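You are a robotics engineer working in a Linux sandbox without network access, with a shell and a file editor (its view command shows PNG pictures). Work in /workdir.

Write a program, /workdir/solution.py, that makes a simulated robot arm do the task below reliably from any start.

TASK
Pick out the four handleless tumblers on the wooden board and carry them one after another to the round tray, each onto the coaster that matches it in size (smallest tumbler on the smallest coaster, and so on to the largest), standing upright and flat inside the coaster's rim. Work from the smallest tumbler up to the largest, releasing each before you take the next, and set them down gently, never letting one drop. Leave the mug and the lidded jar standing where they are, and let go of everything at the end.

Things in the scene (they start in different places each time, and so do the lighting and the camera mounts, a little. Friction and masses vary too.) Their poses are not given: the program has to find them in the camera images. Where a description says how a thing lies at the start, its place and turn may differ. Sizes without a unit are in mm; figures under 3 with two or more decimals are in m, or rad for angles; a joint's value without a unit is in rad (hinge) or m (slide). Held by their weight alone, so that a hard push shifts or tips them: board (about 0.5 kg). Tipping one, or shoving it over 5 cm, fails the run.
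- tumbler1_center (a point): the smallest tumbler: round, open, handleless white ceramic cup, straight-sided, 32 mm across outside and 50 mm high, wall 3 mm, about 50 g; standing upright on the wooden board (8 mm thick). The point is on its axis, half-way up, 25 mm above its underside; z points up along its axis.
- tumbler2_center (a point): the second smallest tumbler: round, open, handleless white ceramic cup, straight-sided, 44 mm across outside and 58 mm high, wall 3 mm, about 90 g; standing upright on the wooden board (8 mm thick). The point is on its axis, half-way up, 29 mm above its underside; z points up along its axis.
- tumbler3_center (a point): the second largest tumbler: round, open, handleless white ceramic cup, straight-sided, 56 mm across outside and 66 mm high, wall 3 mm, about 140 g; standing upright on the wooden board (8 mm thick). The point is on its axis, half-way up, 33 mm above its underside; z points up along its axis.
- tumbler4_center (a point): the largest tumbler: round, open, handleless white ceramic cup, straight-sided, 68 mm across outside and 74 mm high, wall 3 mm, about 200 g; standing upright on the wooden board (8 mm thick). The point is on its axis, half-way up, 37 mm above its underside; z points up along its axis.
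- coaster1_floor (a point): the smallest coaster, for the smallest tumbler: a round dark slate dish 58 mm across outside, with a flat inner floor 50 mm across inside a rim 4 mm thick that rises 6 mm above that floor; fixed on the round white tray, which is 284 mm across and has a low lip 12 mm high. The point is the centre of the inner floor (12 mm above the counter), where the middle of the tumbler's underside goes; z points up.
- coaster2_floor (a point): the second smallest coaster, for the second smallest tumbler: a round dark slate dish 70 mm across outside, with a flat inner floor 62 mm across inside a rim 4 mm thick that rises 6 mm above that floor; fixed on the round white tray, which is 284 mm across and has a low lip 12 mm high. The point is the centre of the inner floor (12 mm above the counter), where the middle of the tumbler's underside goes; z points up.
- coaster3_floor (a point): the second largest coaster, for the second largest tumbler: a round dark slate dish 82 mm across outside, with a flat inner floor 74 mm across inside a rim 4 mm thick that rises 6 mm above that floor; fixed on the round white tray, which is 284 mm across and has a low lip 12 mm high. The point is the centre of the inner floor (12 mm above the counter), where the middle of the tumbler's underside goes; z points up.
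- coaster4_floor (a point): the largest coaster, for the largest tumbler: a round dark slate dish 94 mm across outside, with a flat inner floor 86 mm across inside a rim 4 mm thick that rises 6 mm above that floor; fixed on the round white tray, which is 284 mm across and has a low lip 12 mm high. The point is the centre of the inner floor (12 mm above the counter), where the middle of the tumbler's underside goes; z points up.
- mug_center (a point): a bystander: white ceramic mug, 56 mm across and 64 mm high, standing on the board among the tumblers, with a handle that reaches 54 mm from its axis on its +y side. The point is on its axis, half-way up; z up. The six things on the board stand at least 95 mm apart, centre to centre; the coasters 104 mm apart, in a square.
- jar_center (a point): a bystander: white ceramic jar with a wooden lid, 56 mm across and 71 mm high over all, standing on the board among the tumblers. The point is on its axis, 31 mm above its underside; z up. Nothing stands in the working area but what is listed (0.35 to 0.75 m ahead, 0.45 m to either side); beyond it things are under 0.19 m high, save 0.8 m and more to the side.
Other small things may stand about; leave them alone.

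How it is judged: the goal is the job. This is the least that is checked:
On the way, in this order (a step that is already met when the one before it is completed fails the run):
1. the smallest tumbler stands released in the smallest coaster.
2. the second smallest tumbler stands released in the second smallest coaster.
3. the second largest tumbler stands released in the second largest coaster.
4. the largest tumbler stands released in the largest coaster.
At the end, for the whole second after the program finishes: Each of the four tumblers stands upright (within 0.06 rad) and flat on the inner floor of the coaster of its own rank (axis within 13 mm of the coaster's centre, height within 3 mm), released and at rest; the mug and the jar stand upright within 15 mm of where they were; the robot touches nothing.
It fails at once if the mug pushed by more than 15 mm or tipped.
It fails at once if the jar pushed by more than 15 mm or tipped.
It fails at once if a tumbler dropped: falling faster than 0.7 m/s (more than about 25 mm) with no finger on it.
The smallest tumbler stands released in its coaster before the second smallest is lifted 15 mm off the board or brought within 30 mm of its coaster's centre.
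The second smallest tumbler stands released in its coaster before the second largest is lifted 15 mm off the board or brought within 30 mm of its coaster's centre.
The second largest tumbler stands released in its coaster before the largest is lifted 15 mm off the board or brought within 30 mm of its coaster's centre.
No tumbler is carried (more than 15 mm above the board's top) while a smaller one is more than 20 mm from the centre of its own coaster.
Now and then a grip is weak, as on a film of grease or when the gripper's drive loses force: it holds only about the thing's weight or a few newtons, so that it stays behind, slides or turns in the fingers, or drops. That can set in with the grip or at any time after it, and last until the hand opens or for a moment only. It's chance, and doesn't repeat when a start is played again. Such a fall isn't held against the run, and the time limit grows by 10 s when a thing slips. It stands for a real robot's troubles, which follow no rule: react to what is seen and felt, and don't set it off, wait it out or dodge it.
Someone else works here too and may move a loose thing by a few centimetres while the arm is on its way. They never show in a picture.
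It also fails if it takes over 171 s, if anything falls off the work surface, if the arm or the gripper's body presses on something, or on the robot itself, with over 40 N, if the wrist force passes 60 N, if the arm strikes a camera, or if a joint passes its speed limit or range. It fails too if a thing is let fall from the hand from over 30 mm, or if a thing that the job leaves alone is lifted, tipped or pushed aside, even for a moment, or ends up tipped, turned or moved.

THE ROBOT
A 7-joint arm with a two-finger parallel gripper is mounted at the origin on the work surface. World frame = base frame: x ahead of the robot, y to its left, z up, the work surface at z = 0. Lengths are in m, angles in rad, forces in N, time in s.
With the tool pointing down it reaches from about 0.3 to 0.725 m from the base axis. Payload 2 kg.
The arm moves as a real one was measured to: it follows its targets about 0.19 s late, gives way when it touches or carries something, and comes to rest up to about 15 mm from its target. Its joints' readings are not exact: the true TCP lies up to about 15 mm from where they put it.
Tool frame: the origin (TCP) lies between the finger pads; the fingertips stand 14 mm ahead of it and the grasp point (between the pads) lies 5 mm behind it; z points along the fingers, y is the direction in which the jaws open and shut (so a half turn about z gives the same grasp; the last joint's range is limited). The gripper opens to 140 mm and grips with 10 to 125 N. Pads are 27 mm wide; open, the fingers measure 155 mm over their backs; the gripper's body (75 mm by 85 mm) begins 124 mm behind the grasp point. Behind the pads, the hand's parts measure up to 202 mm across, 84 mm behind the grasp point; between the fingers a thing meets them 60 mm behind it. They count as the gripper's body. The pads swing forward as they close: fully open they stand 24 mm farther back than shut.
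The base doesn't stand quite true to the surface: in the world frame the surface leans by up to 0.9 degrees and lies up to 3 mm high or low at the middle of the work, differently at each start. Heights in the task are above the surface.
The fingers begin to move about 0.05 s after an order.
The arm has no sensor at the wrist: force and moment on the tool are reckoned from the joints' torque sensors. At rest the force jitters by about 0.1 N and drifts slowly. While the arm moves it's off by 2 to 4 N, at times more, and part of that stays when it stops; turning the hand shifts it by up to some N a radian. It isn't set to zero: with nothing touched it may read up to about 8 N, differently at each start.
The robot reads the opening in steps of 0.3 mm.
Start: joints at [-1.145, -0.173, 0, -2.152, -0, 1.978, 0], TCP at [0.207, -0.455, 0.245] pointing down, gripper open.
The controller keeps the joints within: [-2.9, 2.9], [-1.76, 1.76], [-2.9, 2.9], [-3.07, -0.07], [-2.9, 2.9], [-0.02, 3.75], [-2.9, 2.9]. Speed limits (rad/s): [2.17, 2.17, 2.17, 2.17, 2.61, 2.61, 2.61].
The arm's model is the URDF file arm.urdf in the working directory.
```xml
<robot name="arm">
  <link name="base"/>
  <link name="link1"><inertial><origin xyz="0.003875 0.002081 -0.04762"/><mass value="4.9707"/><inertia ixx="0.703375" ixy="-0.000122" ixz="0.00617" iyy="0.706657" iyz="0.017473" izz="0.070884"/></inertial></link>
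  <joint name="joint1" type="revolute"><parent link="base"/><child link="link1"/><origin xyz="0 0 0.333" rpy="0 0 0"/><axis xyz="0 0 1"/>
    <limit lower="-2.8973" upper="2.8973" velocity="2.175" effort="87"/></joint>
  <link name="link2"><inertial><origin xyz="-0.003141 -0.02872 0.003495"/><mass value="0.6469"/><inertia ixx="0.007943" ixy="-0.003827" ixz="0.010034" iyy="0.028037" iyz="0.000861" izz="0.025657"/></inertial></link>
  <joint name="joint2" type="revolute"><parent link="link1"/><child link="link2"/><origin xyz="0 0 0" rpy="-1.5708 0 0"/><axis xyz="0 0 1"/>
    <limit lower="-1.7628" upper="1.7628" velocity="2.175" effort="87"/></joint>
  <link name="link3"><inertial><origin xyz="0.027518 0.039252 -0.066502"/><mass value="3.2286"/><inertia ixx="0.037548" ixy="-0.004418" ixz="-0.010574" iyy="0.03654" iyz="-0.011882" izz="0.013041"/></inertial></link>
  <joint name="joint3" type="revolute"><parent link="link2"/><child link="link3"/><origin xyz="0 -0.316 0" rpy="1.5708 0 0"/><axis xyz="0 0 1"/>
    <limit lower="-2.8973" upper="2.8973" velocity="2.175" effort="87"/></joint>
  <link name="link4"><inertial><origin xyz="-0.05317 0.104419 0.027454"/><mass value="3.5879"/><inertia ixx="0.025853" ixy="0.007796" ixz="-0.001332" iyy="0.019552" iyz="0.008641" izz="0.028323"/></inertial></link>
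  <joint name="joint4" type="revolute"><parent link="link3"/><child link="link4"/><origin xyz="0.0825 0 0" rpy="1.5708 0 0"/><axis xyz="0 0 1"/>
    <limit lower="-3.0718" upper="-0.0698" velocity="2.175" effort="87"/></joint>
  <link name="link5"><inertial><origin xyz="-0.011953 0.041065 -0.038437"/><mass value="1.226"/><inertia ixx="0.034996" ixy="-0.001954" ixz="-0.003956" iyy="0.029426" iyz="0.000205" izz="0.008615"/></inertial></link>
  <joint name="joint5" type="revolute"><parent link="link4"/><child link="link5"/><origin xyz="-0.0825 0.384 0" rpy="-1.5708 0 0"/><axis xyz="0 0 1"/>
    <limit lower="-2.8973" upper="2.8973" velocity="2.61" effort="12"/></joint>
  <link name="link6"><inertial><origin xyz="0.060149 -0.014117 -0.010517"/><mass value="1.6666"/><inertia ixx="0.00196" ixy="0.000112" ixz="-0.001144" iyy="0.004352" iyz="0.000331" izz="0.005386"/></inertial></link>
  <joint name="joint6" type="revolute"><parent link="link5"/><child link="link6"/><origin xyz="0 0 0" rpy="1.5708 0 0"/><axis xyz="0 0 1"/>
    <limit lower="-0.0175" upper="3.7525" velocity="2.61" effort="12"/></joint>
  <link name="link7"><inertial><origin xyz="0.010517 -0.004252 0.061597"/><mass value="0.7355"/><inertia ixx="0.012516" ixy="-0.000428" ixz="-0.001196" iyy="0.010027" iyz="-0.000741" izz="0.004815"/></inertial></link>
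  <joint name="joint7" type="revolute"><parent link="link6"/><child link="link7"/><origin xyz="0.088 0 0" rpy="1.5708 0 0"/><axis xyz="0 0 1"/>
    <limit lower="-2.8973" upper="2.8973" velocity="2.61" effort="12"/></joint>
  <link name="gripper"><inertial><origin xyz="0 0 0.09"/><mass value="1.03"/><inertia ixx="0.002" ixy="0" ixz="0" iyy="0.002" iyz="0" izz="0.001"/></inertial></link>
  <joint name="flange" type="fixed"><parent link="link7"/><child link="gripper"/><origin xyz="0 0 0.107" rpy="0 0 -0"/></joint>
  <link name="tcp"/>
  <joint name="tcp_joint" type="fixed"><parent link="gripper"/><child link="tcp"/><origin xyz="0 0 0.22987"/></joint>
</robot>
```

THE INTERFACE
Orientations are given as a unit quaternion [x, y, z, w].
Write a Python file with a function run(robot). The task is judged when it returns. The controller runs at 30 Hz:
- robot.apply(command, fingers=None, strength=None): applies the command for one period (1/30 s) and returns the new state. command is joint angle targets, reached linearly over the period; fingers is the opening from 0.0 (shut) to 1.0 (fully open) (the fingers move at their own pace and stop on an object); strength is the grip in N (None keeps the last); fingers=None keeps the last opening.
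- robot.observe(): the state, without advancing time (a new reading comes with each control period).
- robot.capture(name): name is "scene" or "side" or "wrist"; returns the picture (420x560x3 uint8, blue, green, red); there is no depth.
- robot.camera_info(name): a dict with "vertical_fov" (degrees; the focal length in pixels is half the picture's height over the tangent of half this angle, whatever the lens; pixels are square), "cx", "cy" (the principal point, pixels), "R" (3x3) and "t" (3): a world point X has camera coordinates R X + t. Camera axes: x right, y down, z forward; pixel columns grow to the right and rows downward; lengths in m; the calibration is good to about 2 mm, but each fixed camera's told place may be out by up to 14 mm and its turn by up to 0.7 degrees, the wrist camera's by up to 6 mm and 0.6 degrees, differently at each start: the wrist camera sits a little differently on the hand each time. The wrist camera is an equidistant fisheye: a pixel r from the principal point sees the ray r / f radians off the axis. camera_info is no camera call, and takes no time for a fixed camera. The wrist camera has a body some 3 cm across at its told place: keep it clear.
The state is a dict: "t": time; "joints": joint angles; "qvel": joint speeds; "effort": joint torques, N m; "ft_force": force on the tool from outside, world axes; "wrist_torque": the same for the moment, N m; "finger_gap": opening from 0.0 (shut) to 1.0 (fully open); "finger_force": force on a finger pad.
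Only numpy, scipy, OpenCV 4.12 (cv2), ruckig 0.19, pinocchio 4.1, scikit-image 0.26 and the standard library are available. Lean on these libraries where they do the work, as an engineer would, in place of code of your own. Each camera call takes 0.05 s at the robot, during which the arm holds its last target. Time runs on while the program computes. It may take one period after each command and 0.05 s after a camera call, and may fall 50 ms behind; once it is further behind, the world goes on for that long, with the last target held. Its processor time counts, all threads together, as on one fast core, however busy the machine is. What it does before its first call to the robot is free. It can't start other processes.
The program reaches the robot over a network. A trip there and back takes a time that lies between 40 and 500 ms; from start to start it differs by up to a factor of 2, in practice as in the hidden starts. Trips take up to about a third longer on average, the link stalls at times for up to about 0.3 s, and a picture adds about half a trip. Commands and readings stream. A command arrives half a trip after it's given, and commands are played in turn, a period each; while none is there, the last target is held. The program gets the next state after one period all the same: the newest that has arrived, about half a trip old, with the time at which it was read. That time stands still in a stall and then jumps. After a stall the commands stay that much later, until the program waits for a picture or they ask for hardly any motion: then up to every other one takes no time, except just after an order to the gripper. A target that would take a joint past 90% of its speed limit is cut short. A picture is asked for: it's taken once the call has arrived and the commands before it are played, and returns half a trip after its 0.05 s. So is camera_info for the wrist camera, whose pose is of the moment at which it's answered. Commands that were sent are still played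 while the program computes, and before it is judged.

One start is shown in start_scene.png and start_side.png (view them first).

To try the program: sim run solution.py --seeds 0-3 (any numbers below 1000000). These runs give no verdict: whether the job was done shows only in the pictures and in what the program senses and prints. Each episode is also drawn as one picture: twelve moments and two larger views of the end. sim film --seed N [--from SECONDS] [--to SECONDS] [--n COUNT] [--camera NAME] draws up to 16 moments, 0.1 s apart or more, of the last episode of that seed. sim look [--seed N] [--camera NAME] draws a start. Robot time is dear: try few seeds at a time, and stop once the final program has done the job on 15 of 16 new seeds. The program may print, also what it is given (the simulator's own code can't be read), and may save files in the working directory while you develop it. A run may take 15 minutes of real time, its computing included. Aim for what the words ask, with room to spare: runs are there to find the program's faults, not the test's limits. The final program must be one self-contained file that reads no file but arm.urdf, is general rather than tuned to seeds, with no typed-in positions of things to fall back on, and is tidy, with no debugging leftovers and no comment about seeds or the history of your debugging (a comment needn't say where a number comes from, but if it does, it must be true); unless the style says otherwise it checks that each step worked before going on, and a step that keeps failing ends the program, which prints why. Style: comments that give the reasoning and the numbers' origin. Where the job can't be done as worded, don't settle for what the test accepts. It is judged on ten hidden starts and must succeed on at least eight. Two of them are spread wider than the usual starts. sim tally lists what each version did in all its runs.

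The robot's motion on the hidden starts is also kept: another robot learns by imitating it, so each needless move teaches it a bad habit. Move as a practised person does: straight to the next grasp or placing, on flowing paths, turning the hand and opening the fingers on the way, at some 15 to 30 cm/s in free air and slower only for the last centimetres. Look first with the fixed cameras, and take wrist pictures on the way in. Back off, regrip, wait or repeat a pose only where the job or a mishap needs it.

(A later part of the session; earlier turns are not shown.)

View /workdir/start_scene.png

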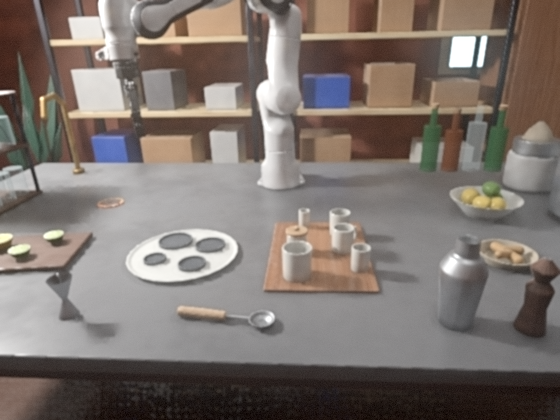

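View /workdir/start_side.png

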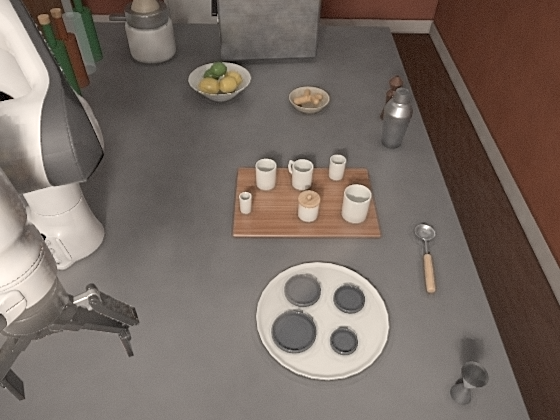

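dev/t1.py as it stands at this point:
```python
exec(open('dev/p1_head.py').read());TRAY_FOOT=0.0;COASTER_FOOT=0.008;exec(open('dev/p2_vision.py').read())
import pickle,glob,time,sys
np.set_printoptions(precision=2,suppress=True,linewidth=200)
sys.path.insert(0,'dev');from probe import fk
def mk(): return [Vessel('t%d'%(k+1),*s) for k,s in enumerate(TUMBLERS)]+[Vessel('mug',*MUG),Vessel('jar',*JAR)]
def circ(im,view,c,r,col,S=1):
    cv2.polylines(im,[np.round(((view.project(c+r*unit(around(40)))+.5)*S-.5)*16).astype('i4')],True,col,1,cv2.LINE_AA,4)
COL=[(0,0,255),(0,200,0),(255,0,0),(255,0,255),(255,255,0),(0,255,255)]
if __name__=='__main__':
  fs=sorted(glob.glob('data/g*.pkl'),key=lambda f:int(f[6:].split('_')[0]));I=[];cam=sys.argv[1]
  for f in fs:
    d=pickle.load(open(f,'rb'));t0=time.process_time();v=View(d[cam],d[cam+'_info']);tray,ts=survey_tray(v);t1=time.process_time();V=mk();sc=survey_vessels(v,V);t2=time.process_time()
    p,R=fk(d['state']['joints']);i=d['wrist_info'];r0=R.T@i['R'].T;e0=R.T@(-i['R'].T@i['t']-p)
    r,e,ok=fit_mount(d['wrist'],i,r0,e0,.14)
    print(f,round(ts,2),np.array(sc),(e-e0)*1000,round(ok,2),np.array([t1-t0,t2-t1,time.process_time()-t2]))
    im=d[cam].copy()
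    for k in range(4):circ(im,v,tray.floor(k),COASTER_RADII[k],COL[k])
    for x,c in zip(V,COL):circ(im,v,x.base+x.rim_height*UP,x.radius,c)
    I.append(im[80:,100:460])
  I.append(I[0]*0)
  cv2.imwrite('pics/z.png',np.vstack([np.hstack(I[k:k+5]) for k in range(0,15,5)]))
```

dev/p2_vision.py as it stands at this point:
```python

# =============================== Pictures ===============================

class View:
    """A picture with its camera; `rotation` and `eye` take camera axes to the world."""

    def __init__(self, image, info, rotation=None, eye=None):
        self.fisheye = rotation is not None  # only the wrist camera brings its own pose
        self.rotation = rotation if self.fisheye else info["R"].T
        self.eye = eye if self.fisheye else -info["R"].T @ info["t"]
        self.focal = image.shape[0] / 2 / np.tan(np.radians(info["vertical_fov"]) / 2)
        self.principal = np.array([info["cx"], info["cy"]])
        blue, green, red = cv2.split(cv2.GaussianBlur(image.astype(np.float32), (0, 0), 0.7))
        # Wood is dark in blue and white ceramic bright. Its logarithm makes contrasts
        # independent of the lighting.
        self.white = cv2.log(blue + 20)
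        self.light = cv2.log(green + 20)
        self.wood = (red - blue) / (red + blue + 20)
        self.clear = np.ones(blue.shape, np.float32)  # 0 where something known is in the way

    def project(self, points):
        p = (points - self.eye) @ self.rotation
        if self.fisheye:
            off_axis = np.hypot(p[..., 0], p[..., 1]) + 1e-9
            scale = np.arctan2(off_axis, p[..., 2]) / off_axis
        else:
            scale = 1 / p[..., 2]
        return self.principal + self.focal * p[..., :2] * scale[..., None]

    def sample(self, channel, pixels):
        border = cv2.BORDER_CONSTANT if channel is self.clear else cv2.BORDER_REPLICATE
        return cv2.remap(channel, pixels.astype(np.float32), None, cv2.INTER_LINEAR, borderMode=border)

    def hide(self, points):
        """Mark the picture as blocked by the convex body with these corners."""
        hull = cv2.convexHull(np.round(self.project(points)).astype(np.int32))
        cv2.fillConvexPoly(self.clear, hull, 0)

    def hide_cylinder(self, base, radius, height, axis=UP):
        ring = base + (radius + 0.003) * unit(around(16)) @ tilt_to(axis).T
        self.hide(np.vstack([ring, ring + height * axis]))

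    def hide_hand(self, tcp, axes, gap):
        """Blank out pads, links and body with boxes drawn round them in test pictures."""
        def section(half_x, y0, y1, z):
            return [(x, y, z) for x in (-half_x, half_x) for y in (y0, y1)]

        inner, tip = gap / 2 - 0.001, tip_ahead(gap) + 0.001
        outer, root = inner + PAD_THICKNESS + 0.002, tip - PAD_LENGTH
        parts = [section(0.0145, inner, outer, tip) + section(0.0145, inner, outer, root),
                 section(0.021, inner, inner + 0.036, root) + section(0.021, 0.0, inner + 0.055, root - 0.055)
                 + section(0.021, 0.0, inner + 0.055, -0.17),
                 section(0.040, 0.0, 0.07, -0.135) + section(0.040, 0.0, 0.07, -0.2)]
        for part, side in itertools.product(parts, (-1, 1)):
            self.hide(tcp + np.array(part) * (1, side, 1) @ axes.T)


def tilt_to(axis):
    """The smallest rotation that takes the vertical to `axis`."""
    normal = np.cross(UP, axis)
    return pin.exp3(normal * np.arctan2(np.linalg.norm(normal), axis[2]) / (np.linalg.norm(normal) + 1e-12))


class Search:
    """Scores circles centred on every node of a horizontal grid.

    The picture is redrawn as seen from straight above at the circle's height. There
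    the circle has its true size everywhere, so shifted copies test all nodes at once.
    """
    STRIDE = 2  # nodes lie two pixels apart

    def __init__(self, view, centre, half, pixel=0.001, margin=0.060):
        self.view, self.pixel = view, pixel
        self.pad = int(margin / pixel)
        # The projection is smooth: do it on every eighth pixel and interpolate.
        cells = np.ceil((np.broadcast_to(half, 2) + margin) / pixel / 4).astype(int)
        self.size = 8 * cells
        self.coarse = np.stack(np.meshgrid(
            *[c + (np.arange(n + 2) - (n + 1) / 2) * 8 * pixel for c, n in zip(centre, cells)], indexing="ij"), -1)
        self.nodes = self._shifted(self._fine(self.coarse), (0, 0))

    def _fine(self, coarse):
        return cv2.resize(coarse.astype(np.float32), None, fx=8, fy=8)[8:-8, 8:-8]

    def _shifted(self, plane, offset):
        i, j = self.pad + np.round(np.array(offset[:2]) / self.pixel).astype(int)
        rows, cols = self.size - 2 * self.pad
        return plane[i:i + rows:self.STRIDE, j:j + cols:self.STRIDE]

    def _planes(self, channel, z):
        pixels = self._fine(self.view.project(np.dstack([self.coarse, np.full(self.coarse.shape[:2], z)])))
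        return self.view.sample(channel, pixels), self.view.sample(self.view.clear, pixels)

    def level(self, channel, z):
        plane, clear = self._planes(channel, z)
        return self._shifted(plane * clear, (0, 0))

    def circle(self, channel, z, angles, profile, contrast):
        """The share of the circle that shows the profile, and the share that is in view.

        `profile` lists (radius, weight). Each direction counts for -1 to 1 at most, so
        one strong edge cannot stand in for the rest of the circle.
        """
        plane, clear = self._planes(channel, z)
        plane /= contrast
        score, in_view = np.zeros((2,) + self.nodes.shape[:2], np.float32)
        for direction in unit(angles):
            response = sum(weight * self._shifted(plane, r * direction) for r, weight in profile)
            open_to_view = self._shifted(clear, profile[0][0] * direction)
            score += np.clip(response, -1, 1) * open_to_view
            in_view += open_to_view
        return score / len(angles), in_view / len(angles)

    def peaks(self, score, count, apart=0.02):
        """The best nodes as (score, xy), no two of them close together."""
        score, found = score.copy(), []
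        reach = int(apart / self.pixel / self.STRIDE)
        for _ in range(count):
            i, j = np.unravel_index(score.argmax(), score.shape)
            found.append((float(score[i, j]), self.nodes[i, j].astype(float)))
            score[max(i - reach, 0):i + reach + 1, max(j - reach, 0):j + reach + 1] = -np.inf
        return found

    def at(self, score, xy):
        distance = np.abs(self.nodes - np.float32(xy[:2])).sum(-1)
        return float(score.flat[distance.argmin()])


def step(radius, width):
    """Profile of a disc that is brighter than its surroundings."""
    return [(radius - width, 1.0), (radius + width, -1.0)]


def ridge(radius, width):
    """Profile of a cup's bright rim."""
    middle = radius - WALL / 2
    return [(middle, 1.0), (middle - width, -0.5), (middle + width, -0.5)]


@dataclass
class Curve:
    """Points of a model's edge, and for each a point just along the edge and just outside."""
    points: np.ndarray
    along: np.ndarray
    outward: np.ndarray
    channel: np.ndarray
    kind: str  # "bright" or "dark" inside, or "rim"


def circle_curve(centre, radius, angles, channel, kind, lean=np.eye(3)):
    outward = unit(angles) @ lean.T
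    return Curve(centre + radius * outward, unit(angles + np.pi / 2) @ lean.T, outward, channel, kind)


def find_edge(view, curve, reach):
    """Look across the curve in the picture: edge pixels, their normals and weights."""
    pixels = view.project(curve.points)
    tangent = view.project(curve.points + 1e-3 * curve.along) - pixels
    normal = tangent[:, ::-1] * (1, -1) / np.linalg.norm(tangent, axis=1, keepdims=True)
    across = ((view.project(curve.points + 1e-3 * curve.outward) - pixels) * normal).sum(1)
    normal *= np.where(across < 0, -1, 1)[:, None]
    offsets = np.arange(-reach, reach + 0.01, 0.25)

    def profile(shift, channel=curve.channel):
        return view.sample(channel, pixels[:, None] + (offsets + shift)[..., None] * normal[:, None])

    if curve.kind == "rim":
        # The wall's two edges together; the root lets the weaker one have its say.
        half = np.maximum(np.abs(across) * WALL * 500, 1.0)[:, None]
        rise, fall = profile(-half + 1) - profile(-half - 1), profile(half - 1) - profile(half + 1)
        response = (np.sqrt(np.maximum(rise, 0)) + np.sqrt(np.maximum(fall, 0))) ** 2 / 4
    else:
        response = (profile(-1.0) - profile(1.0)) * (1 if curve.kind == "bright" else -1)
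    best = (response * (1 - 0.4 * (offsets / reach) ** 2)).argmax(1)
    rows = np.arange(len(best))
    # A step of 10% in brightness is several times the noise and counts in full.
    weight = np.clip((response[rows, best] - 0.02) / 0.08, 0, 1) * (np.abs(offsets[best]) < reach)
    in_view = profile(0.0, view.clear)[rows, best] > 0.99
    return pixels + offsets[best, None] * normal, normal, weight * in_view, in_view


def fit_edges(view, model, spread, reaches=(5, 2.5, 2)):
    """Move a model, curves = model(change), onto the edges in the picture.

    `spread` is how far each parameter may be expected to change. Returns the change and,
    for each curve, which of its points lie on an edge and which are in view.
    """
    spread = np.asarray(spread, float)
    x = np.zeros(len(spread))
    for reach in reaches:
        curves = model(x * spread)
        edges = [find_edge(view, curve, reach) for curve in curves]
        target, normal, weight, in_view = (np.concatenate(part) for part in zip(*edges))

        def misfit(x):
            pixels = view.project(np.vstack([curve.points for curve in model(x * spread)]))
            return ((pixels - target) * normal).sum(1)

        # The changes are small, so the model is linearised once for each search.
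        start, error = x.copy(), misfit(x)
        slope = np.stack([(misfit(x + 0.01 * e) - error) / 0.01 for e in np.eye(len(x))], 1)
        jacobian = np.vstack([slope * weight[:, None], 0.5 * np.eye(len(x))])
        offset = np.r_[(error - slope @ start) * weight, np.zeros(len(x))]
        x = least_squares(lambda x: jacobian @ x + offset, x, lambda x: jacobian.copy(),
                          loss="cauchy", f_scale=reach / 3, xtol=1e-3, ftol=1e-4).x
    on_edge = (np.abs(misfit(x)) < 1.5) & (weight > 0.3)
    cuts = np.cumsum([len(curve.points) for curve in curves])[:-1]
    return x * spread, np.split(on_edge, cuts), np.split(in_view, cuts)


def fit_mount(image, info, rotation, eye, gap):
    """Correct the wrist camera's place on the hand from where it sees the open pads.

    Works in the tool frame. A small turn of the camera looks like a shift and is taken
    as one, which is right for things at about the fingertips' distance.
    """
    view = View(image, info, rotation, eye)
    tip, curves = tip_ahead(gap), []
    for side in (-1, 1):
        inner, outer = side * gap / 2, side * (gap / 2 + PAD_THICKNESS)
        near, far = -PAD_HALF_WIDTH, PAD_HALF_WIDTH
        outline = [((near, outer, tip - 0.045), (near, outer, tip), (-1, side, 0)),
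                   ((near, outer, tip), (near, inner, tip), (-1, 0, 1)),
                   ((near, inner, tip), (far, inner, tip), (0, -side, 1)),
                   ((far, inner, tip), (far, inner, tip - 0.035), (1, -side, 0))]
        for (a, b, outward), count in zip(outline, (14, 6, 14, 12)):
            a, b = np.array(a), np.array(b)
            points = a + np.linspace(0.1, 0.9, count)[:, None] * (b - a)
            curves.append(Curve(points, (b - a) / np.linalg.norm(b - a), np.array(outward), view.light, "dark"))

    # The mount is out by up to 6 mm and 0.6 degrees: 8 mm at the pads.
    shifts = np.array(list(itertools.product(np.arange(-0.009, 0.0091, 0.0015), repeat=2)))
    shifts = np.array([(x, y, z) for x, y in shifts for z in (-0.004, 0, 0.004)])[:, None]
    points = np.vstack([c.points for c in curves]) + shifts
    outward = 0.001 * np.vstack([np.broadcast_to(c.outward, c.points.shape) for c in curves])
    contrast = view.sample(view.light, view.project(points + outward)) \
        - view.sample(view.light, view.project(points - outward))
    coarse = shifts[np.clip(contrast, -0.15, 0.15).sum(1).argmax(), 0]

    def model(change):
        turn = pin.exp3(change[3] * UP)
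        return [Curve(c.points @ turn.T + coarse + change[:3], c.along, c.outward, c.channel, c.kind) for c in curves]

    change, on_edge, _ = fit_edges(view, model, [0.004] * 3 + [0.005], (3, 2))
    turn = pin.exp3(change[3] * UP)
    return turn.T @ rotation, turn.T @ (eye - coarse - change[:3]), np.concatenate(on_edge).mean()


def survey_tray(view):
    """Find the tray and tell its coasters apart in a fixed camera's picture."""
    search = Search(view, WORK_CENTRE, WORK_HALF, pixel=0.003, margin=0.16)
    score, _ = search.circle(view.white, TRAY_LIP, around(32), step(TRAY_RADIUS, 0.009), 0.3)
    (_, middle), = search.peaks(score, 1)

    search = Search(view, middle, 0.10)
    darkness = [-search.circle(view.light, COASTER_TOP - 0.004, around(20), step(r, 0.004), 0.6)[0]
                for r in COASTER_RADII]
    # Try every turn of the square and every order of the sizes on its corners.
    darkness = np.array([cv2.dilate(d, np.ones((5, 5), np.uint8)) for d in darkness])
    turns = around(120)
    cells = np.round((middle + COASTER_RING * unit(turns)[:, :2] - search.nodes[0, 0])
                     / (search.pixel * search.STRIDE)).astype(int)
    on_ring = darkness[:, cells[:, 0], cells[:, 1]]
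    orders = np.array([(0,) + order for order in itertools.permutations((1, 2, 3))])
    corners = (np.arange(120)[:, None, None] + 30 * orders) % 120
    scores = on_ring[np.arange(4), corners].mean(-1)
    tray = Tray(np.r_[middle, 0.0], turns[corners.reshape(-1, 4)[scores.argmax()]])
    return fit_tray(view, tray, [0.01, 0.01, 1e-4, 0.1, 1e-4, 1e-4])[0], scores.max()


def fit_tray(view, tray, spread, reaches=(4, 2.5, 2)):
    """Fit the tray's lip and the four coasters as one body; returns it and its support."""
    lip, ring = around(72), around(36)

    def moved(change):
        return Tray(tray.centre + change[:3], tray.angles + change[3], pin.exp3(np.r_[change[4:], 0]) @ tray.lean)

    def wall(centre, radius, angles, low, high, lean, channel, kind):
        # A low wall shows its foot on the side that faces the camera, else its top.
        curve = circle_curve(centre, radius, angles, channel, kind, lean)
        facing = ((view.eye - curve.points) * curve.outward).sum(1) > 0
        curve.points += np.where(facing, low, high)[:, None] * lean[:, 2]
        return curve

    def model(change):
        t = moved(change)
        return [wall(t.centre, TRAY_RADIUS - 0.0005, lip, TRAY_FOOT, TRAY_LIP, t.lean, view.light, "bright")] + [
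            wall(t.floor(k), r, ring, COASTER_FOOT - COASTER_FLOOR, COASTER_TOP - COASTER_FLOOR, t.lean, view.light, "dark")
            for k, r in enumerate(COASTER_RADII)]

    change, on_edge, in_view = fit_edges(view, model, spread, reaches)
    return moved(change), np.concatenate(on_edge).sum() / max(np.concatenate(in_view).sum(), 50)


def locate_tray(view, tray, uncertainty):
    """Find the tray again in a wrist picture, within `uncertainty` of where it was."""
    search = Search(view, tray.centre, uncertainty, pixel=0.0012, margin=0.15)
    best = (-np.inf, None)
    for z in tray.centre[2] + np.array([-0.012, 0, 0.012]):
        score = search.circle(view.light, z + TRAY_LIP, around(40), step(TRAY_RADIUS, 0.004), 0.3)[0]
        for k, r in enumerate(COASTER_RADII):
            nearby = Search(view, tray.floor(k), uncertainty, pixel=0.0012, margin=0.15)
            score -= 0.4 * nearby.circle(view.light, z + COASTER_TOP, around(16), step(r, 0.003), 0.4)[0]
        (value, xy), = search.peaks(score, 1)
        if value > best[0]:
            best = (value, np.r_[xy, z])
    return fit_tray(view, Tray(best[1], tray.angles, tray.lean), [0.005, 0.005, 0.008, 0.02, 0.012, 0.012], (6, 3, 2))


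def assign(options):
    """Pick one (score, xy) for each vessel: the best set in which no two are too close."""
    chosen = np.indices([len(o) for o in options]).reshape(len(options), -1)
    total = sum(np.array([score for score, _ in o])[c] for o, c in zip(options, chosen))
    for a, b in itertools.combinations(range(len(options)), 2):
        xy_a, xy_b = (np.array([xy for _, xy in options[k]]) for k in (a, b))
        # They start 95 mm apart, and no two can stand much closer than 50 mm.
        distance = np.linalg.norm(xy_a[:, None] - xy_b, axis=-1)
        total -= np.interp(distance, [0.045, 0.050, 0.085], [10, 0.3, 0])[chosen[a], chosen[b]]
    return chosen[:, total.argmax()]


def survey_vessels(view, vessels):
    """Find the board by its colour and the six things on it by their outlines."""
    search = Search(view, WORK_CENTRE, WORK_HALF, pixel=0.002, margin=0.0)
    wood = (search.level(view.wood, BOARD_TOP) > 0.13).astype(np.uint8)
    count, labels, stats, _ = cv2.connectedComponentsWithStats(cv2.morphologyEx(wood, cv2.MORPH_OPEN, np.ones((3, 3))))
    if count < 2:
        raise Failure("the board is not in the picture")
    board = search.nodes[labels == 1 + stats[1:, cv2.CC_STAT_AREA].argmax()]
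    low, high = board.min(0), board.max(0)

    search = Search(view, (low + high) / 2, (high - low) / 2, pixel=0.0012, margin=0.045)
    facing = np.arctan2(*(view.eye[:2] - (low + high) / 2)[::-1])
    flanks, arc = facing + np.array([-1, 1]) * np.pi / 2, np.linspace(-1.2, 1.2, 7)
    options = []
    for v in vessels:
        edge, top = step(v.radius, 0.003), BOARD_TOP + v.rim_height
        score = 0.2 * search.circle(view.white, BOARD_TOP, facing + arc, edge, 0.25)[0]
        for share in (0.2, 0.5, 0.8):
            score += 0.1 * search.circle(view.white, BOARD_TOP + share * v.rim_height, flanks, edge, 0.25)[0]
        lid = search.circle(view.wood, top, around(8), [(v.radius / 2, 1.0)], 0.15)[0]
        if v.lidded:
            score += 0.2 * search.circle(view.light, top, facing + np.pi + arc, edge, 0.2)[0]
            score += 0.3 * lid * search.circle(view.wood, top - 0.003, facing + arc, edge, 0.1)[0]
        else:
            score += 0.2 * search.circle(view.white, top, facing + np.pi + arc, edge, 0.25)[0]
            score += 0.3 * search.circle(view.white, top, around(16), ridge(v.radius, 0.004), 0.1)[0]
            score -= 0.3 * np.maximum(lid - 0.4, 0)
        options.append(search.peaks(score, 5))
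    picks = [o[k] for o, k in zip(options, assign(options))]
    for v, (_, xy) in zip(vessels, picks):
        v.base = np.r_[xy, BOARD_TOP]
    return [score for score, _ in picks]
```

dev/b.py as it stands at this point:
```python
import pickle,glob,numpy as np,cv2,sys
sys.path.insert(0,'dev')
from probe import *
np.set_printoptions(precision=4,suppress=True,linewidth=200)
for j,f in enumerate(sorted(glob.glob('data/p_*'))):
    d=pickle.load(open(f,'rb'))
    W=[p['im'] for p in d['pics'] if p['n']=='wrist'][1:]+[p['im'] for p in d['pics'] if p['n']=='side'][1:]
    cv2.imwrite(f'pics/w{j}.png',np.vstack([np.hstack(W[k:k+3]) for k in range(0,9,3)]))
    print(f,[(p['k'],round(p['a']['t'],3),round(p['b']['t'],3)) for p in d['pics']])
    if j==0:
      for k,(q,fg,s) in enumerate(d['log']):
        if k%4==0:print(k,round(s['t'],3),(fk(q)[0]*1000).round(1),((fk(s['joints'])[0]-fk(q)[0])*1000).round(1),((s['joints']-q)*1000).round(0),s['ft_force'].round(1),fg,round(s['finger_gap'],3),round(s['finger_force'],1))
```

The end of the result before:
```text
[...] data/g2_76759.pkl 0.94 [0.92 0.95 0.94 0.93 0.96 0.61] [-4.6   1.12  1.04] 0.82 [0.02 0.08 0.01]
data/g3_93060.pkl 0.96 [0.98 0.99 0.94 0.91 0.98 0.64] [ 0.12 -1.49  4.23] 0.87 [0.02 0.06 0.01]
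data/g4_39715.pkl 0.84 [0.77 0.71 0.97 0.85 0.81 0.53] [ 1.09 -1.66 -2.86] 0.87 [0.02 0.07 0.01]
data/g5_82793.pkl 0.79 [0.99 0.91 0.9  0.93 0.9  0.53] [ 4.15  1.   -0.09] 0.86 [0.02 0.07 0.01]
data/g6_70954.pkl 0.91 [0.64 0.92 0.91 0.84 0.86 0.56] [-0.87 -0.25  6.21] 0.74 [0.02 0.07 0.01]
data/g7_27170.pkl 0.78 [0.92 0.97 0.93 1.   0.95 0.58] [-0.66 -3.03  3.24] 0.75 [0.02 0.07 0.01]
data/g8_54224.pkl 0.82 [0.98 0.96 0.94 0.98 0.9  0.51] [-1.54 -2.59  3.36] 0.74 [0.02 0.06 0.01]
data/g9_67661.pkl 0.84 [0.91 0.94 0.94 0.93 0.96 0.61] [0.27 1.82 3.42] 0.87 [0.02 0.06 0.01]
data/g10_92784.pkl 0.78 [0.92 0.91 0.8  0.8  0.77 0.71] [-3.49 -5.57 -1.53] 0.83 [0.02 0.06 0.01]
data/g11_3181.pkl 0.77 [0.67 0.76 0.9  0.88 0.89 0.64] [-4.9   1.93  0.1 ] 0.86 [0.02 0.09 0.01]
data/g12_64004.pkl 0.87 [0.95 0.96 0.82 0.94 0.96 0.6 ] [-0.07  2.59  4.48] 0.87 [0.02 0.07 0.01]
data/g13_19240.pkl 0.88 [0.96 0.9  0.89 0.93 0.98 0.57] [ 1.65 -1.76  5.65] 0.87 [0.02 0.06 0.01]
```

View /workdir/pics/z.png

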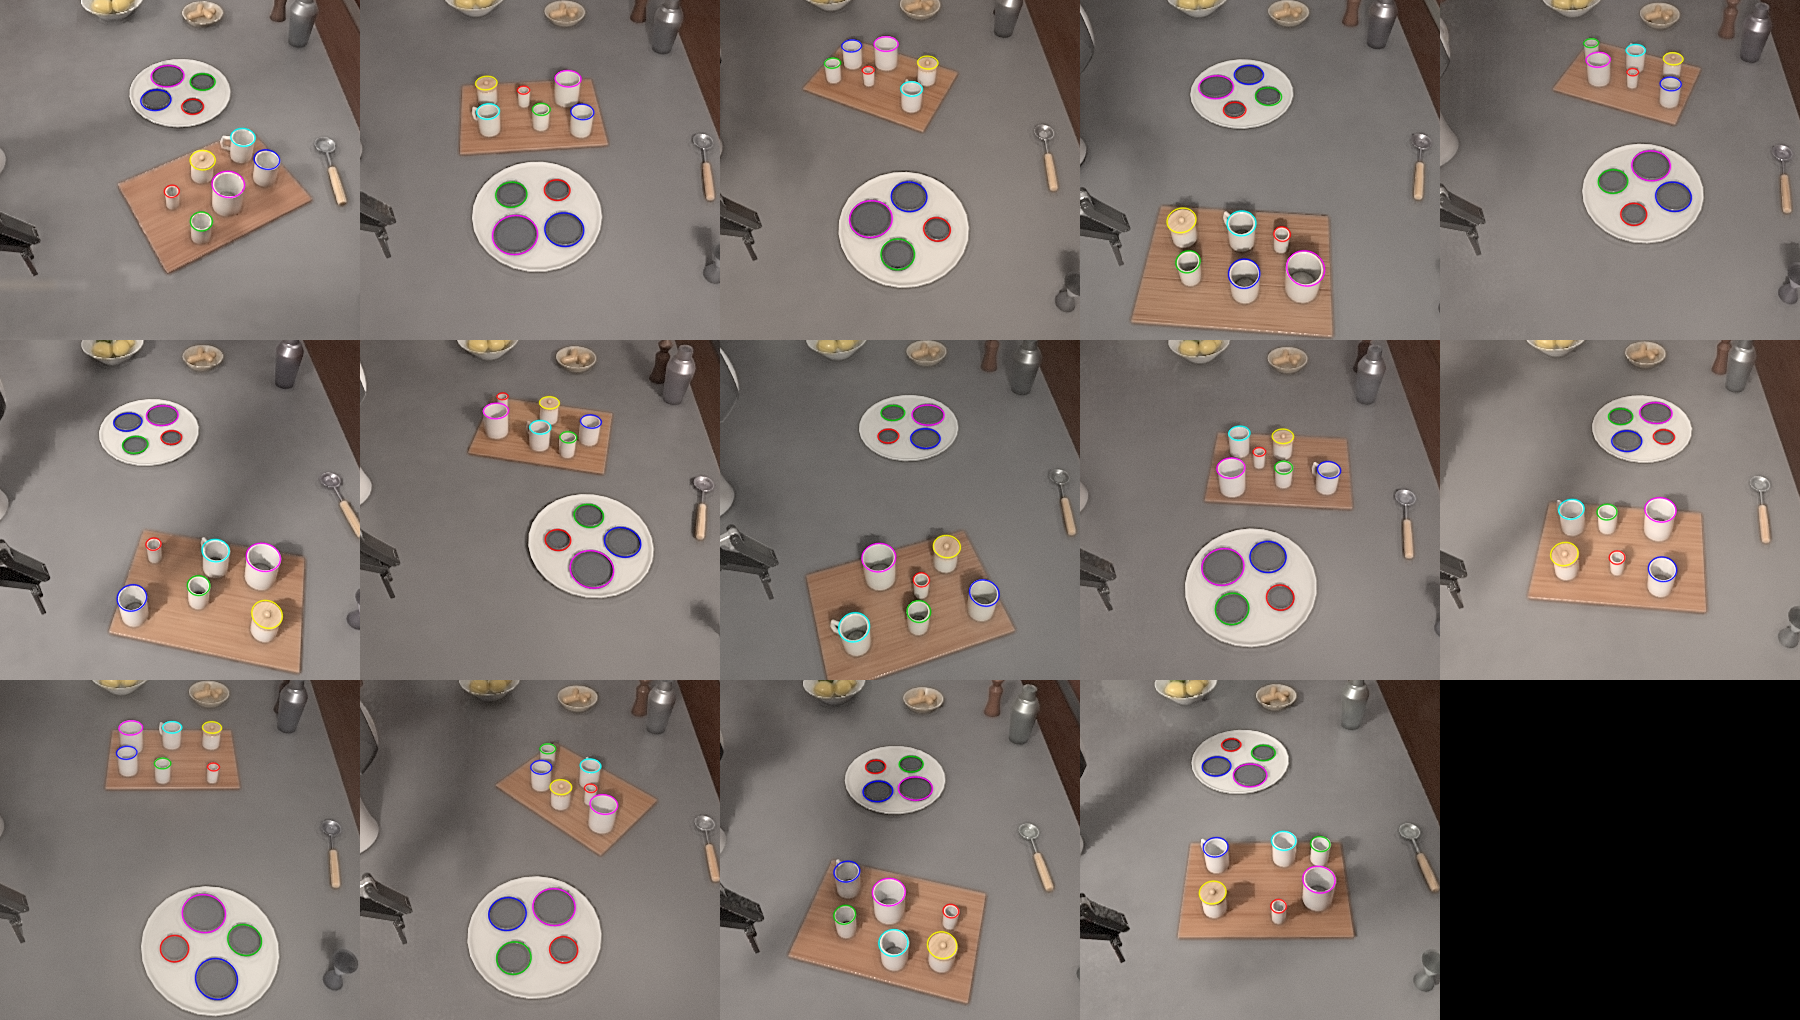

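```bash
cd /workdir; python - <<'E'
s=open('dev/p2_vision.py').read()
s=s.replace('''    def profile(shift, channel=curve.channel):
        return view.sample(channel, pixels[:, None] + (offsets + shift)[..., None] * normal[:, None])
''','''    def across_curve(channel, shift):
        return view.sample(channel, pixels[:, None] + (offsets + shift)[..., None] * normal[:, None])

    # Back to plain brightness: in the logarithm an edge creeps towards its dark side.
    usual = across_curve(curve.channel, 0.0).mean(1, keepdims=True)

    def profile(shift):
        return np.exp(across_curve(curve.channel, shift) - usual)
''').replace("profile(0.0, view.clear)","across_curve(view.clear, 0.0)")
open('dev/p2_vision.py','w').write(s)
E
cat > dev/p3_wrist.py <<'E'

def rim_score(search, vessel, base_z):
    """How well the vessel's top shows at each node, and how much of it is in view."""
    view, top, angles = search.view, base_z + vessel.rim_height, around(24)
    wood, _ = search.circle(view.wood, top, around(8), [(vessel.radius / 2, 1.0)], 0.2)
    if vessel.lidded:
        lighter, in_view = search.circle(view.light, top, angles, step(vessel.radius, 0.003), 0.15)
        browner, _ = search.circle(view.wood, top, angles, step(vessel.radius, 0.003), 0.1)
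        return np.minimum(lighter + np.maximum(browner, 0), wood), in_view
    score, in_view = search.circle(view.white, top, angles, ridge(vessel.radius, 0.004), 0.2)
    return score - np.maximum(wood - 0.6, 0), in_view


def locate_vessels(view, vessels, levels):
    """Find the standing vessels again in a wrist picture.

    The whole neighbourhood is searched, since any of them may have been moved. One that
    is hidden keeps its place among the others. `levels` are the height errors to try.
    """
    bases = np.array([v.base for v in vessels])
    low, high = bases[:, :2].min(0), bases[:, :2].max(0)
    search = Search(view, (low + high) / 2, (high - low) / 2 + 0.07, margin=0.042)
    distances = [np.linalg.norm(search.nodes - np.float32(v.base[:2]), axis=-1) for v in vessels]
    trials = []
    for level in levels:
        options = []
        for v, distance in zip(vessels, distances):
            score, in_view = rim_score(search, v, v.base[2] + level)
            score = score / np.maximum(in_view, 0.6) - 3 * np.maximum(distance - 0.03, 0)
            options.append(search.peaks(score, 3) + [(RIM_SEEN, v.base[:2])])
        picks = assign(options)
        trials.append((sum(o[k][0] for o, k in zip(options, picks)), level,
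                       {v: o[k][1] for v, o, k in zip(vessels, options, picks) if k < 3}))
    _, level, found = max(trials, key=lambda trial: trial[0])
    for v in vessels:
        v.seen = v in found
    cups = [v for v in found if not v.lidded]
    if not cups:
        return

    def model(change):
        return [circle_curve(np.r_[found[v] + change[1 + 2 * k:3 + 2 * k], v.base[2] + level + change[0] + v.height],
                             v.radius - WALL / 2, around(36), view.white, "rim") for k, v in enumerate(cups)]

    change, on_edge, in_view = fit_edges(view, model, [0.008] + [0.004] * 2 * len(cups), (4, 2.5, 2))
    for k, v in enumerate(cups):
        found[v] = found[v] + change[1 + 2 * k:3 + 2 * k]
        v.seen = on_edge[k].sum() >= max(0.6 * in_view[k].sum(), 12)
    # What most of them moved by is the error of the earlier look, not a real move.
    moves = [found[v] - v.base[:2] for v in vessels if v.seen]
    common = np.median(moves, axis=0) if len(moves) >= 3 else np.zeros(2)
    for v in vessels:
        v.base = np.r_[found[v] if v.seen else v.base[:2] + common, v.base[2] + level + change[0]]


def vote_handle(view, vessel):
    """Add this picture's evidence of a white bar that sticks out from the vessel."""
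    out, across = unit(around(36))[:, None], unit(around(36) + np.pi / 2)[:, None]
    bar = vessel.base + HANDLE_TOP * UP + np.linspace(0.034, 0.046, 5)[:, None] * out
    middle, left, right = (view.project(bar + side * across) for side in (0, 0.010, -0.010))
    contrast = view.sample(view.white, middle) \
        - np.minimum(view.sample(view.white, left), view.sample(view.white, right))
    plain = view.sample(view.wood, middle) < 0.12
    in_view = view.sample(view.clear, middle).min(1) > 0.99
    evidence = np.clip((contrast * plain).min(1) / 0.3, 0, 1)
    vessel.handle_votes += (2 * evidence - 1) * in_view


def fit_tumbler(view, tumbler, base, axis, hinge, reach):
    """Measure one tumbler at close range, in the fingers or between them.

    It may have slid up or down, or turned about `hinge`, the line through both pads.
    Returns its base, its axis and the share of its rim that was found.
    """
    top = base + tumbler.height * axis
    search = Search(view, top, reach, pixel=0.0008, margin=0.042)
    trials = []
    for level in np.arange(-0.030, 0.0121, 0.006):
        score, _ = search.circle(view.white, top[2] + level, around(32), ridge(tumbler.radius, 0.003), 0.15)
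        (value, xy), = search.peaks(score, 1)
        trials.append((value - 2 * abs(level), np.r_[xy, top[2] + level]))
    top = max(trials, key=lambda trial: trial[0])[1]
    facing = np.arctan2(*(view.eye - top)[1::-1])

    def pose(change):
        lean = pin.exp3(change[3] * hinge) @ tilt_to(axis)
        return top + change[:3], lean

    def model(change):
        centre, lean = pose(change)
        return [circle_curve(centre, tumbler.radius - WALL / 2, around(60), view.white, "rim", lean)]

    change, on_edge, in_view = fit_edges(view, model, [0.004, 0.004, 0.006, 0.1], (4, 2.5, 2))
    centre, lean = pose(change)
    return centre - tumbler.height * lean[:, 2], lean[:, 2], on_edge[0].sum() / max(in_view[0].sum(), 20)

E
cat > dev/t2.py <<'E'
__name__='x';exec(open('dev/t1.py').read());RIM_SEEN=.4;exec(open('dev/p3_wrist.py').read())
for j,f in enumerate(sorted(glob.glob('data/p_*'))):
    d=pickle.load(open(f,'rb'));P=d['pics'];v=View(P[0]['im'],P[0]['info']);tray,_=survey_tray(v);V=mk();survey_vessels(v,V)
    p,R=fk(P[2]['b']['joints']);i=P[2]['info'];r0=R.T@i['R'].T;e0=R.T@(-i['R'].T@i['t']-p)
    r,e,ok=fit_mount(P[2]['im'],i,r0,e0,.14);print(f,(e-e0)*1000,ok);I=[]
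    print(np.array([x.base for x in V]).ravel()*1000,tray.centre*1000)
    W=[x for x in P[3:] if x['n']=='wrist']
    for n,x in enumerate(W):
        p,R=fk(x['b']['joints']);t0=time.process_time();v=View(x['im'],i,R@r,p+R@e);v.hide_hand(p,R,x['b']['finger_gap']*.14)
        S=2 if n>4 else 1.5;S=1.5
        im=x['im'].copy();im[v.clear==0,0]+=50;im=cv2.resize(im,None,fx=S,fy=S,interpolation=cv2.INTER_CUBIC)
        if n<5:
            locate_vessels(v,V,[-.012,0,.012] if n==0 else [0])
            for y in (V[2],V[4]):
                y.handle_votes[:]=0;vote_handle(v,y);print('   handle',y.name,y.handle_votes.max().round(2),y.handle_votes.argmax())
            print(np.array([y.base for y in V]).ravel()*1000,[int(y.seen) for y in V],round(time.process_time()-t0,2))
            for y,c in zip(V,COL):circ(im,v,y.base+y.rim_height*UP,y.radius,c,S)
        else:
            tray,ok=locate_tray(v,tray,.04);print(tray.centre*1000,np.degrees(tray.angles[0]),np.degrees(tray.lean[:2,2]),ok,np.array([tray.floor(k) for k in range(4)]).ravel()*1000,round(time.process_time()-t0,2))
            for k in range(4):circ(im,v,tray.floor(k)+.006*UP,COASTER_RADII[k],COL[k],S)
        if n in(0,2,3,4,5,6):I.append(im[:,60:760])
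    cv2.imwrite(f'pics/w{j}.png',np.vstack([np.hstack(I[:3]),np.hstack(I[3:])]))
E
OMP_NUM_THREADS=1 python dev/t2.py;OMP_NUM_THREADS=1 python dev/t1.py side
```

View /workdir/pics/w0.png

```text
data/p_25652.pkl [ 1.32 -1.64 -3.32] 0.8695652173913043
[504.  250.8   8.  376.8 375.6   8.  607.2 183.6   8.  405.6 274.8   8.  511.2 334.8   8.  619.2 298.8   8. ] [ 534.14 -120.95   -0.06]
   handle t3 0.0 0
   handle mug 1.0 11
[527.25 247.92   5.81 401.72 373.91   5.81 631.28 180.98   5.81 428.39 272.43   5.81 536.12 331.76   5.81 643.28 296.18   5.81] [1, 1, 0, 1, 1, 0] 0.14
   handle t3 0.0 0
   handle mug 1.0 11
[526.45 247.94   5.92 401.05 373.93   5.92 630.53 180.99   5.92 427.6  272.44   5.92 535.42 331.99   5.92 642.53 296.19   5.92] [1, 1, 0, 1, 1, 0] 0.06
   handle t3 0.0 0
   handle mug 1.0 11
[526.47 247.89   5.88 401.03 373.84   5.88 630.52 180.95   5.88 427.58 272.46   5.88 535.32 331.95   5.88 642.52 296.15   5.88] [1, 1, 0, 1, 1, 0] 0.06
   handle t3 -0.79 29
   handle mug 0.0 0
[525.82 250.07  10.52 395.84 369.68  10.52 633.71 186.34  10.52 426.77 269.7   10.52 531.11 334.18  10.52 648.27 273.9   10.52] [1, 1, 1, 1, 1, 1] 0.07
   handle t3 -0.78 29
   handle mug 0.0 0
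[526.21 249.17   9.92 401.88 374.3    9.92 630.9  180.65   9.92 428.25 273.26   9.92 535.3  332.7    9.92 650.56 272.51   9.92] [1, 1, 1, 1, 1, 1] 0.06
[ 551.17 -131.89    5.49] 253.36502268770124 [-2.2   2.77] 0.9315068493150684 [ 529.61 -201.7    20.06  480.32 -110.34   13.74  621.1  -152.27   21.19  571.81  -60.91   14.86] 0.04
[ 549.81 -130.01    5.82] 253.19086847718717 [-2.    2.31] 0.97 [ 528.08 -199.88   19.89  479.05 -108.33   14.49  619.72 -150.74   21.11  570.69  -59.18   15.71] 0.04
data/p_78363.pkl [-4.    0.44  0.81] 0.8913043478260869
[444.  246.4   8.  345.6 268.    8.  396.  335.2   8.  494.4 332.8   8.  559.2 152.8   8.  609.6 263.2   8. ] [ 527.95 -206.8   -11.96]
   handle t3 -1.0 0
   handle mug 0.0 0
[447.69 233.23   6.29 347.12 256.66   6.29 399.79 321.84   6.29 498.94 318.06   6.29 562.97 136.37   6.29 580.1  272.5    6.29] [1, 1, 1, 1, 1, 1] 0.14
   handle t3 -1.0 0
   handle mug 1.0 10
[447.16 233.24   5.73 346.31 256.57   5.73 399.08 321.96   5.73 498.3  318.26   5.73 562.59 136.03   5.73 579.46 272.51   5.73] [1, 1, 1, 1, 1, 0] 0.06
   handle t3 -1.0 0
   handle mug 0.0 0
[447.11 233.17   6.2  346.33 256.44   6.2  399.21 321.74   6.2  498.05 317.94   6.2  562.4  136.15   6.2  579.42 272.38   6.2 ] [1, 1, 1, 1, 1, 0] 0.06
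   handle t3 0.0 4
   handle mug 1.0 10
[445.88 233.53   5.62 343.27 252.88   5.62 393.58 320.87   5.62 493.13 320.69   5.62 565.79 140.81   5.62 615.37 245.45   5.62] [1, 1, 1, 1, 1, 1] 0.06
   handle t3 0.0 5
   handle mug 1.0 10
[446.71 234.53   4.72 345.02 258.08   4.72 398.18 323.94   4.72 497.62 319.65   4.72 562.64 136.95   4.72 615.82 239.34   4.72] [1, 1, 1, 1, 1, 1] 0.06
[ 522.1  -236.33   -2.86] 347.1635007827137 [-1.14  1.4 ] 0.9226519337016574 [ 593.54 -252.36   10.97  505.51 -307.73   10.56  538.21 -164.36    7.72  450.17 -219.73    7.31] 0.03
[ 520.86 -234.87   -2.73] 347.25096451418807 [-1.23  1.18] 0.9044117647058824 [ 592.31 -250.84   11.15  504.36 -306.34   10.39  536.85 -162.91    8.14  448.9  -218.41    7.39] 0.03
data/p_91332.pkl [ 0.1  -1.51  3.74] 0.8804347826086957
[ 534.4 -259.2    8.   356.8 -319.2    8.   460.  -348.     8.   570.4 -343.2    8.   455.2 -242.4    8.   337.6 -232.8    8. ] [455.34 207.61  -0.06]
   handle t3 0.0 0
   handle mug 0.0 0
[ 534.4 -259.2    8.   356.8 -319.2    8.   460.  -348.     8.   570.4 -343.2    8.   455.2 -242.4    8.   337.6 -232.8    8. ] [0, 0, 0, 0, 0, 1] 0.1
   handle t3 0.0 0
   handle mug 0.0 0
[ 534.4 -259.2    8.   356.8 -319.2    8.   460.  -348.     8.   570.4 -343.2    8.   455.2 -242.4    8.   337.6 -232.8    8. ] [0, 0, 0, 0, 0, 1] 0.04
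   handle t3 0.0 0
   handle mug 0.0 0
[ 534.4 -259.2    8.   356.8 -319.2    8.   460.  -348.     8.   570.4 -343.2    8.   455.2 -242.4    8.   337.6 -232.8    8. ] [0, 0, 0, 0, 0, 1] 0.04
   handle t3 0.19 19
   handle mug 0.0 0
[ 532.45 -261.89   11.94  352.26 -322.56   11.94  460.63 -350.01   11.94  573.61 -341.96   11.94  453.25 -245.09   11.94  288.5  -237.9    11.94] [0, 1, 1, 1, 0, 1] 0.04
   handle t3 1.0 19
   handle mug 0.01 22
[ 535.28 -271.14   10.13  351.89 -329.34   10.13  458.69 -361.59   10.13  571.27 -358.52   10.13  452.88 -254.34   10.13  291.56 -241.46   10.13] [1, 1, 1, 1, 0, 1] 0.05
[462.37 220.18  -1.16] 253.57153357250405 [-2.79  0.95] 0.9763313609467456 [440.98 149.84  10.97 532.23 199.61  14.6  482.58 290.91  10.67 391.34 241.14   7.04] 0.03
[460.62 221.17  -0.53] 253.77822811697624 [-2.76  1.16] 0.9915254237288136 [439.49 150.8   11.88 530.56 200.91  15.27 480.59 292.02  11.02 389.52 241.91   7.63] 0.03
data/g0_74167.pkl 0.98 [0.81 0.77 0.79 0.78 0.89 0.42] [-2.44 -5.54  2.58] 1.0 [0.02 0.07 0.01]
data/g1_84199.pkl 0.93 [0.95 0.94 0.96 0.84 0.95 0.51] [-3.59 -0.3   2.52] 0.8 [0.02 0.06 0.01]
data/g2_76759.pkl 0.94 [0.92 0.95 0.94 0.93 0.96 0.61] [-4.    0.44  0.81] 0.89 [0.02 0.07 0.01]
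data/g3_93060.pkl 0.96 [0.98 0.99 0.94 0.91 0.98 0.64] [ 0.1  -1.52  3.7 ] 0.87 [0.02 0.06 0.01]
data/g4_39715.pkl 0.84 [0.77 0.71 0.97 0.85 0.81 0.53] [ 1.33 -1.64 -3.31] 0.87 [0.02 0.07 0.01]
data/g5_82793.pkl 0.79 [0.99 0.91 0.9  0.93 0.9  0.53] [ 4.37  0.98 -0.49] 0.87 [0.02 0.07 0.01]
data/g6_70954.pkl 0.91 [0.64 0.92 0.91 0.84 0.86 0.56] [-0.58 -0.16  5.95] 0.77 [0.02 0.07 0.01]
data/g7_27170.pkl 0.78 [0.92 0.97 0.93 1.   0.95 0.58] [-0.47 -3.03  2.93] 0.9 [0.02 0.07 0.01]
data/g8_54224.pkl 0.82 [0.98 0.96 0.94 0.98 0.9  0.51] [-1.54 -2.43  2.89] 0.76 [0.02 0.06 0.01]
data/g9_67661.pkl 0.84 [0.91 0.94 0.94 0.93 0.96 0.61] [0.37 1.67 3.2 ] 0.87 [0.02 0.06 0.01]
data/g10_92784.pkl 0.78 [0.92 0.91 0.8  0.8  0.77 0.71] [-3.17 -5.44 -1.97] 0.87 [0.02 0.06 0.01]
data/g11_3181.pkl 0.77 [0.67 0.76 0.9  0.88 0.89 0.64] [-4.59  2.01 -0.2 ] 0.87 [0.02 0.08 0.01]
data/g12_64004.pkl 0.87 [0.95 0.96 0.82 0.94 0.96 0.6 ] [0.22 2.76 4.11] 0.88 [0.02 0.07 0.01]
data/g13_19240.pkl 0.88 [0.96 0.9  0.89 0.93 0.98 0.57] [ 1.68 -1.9   5.24] 0.96 [0.02 0.06 0.01]
```

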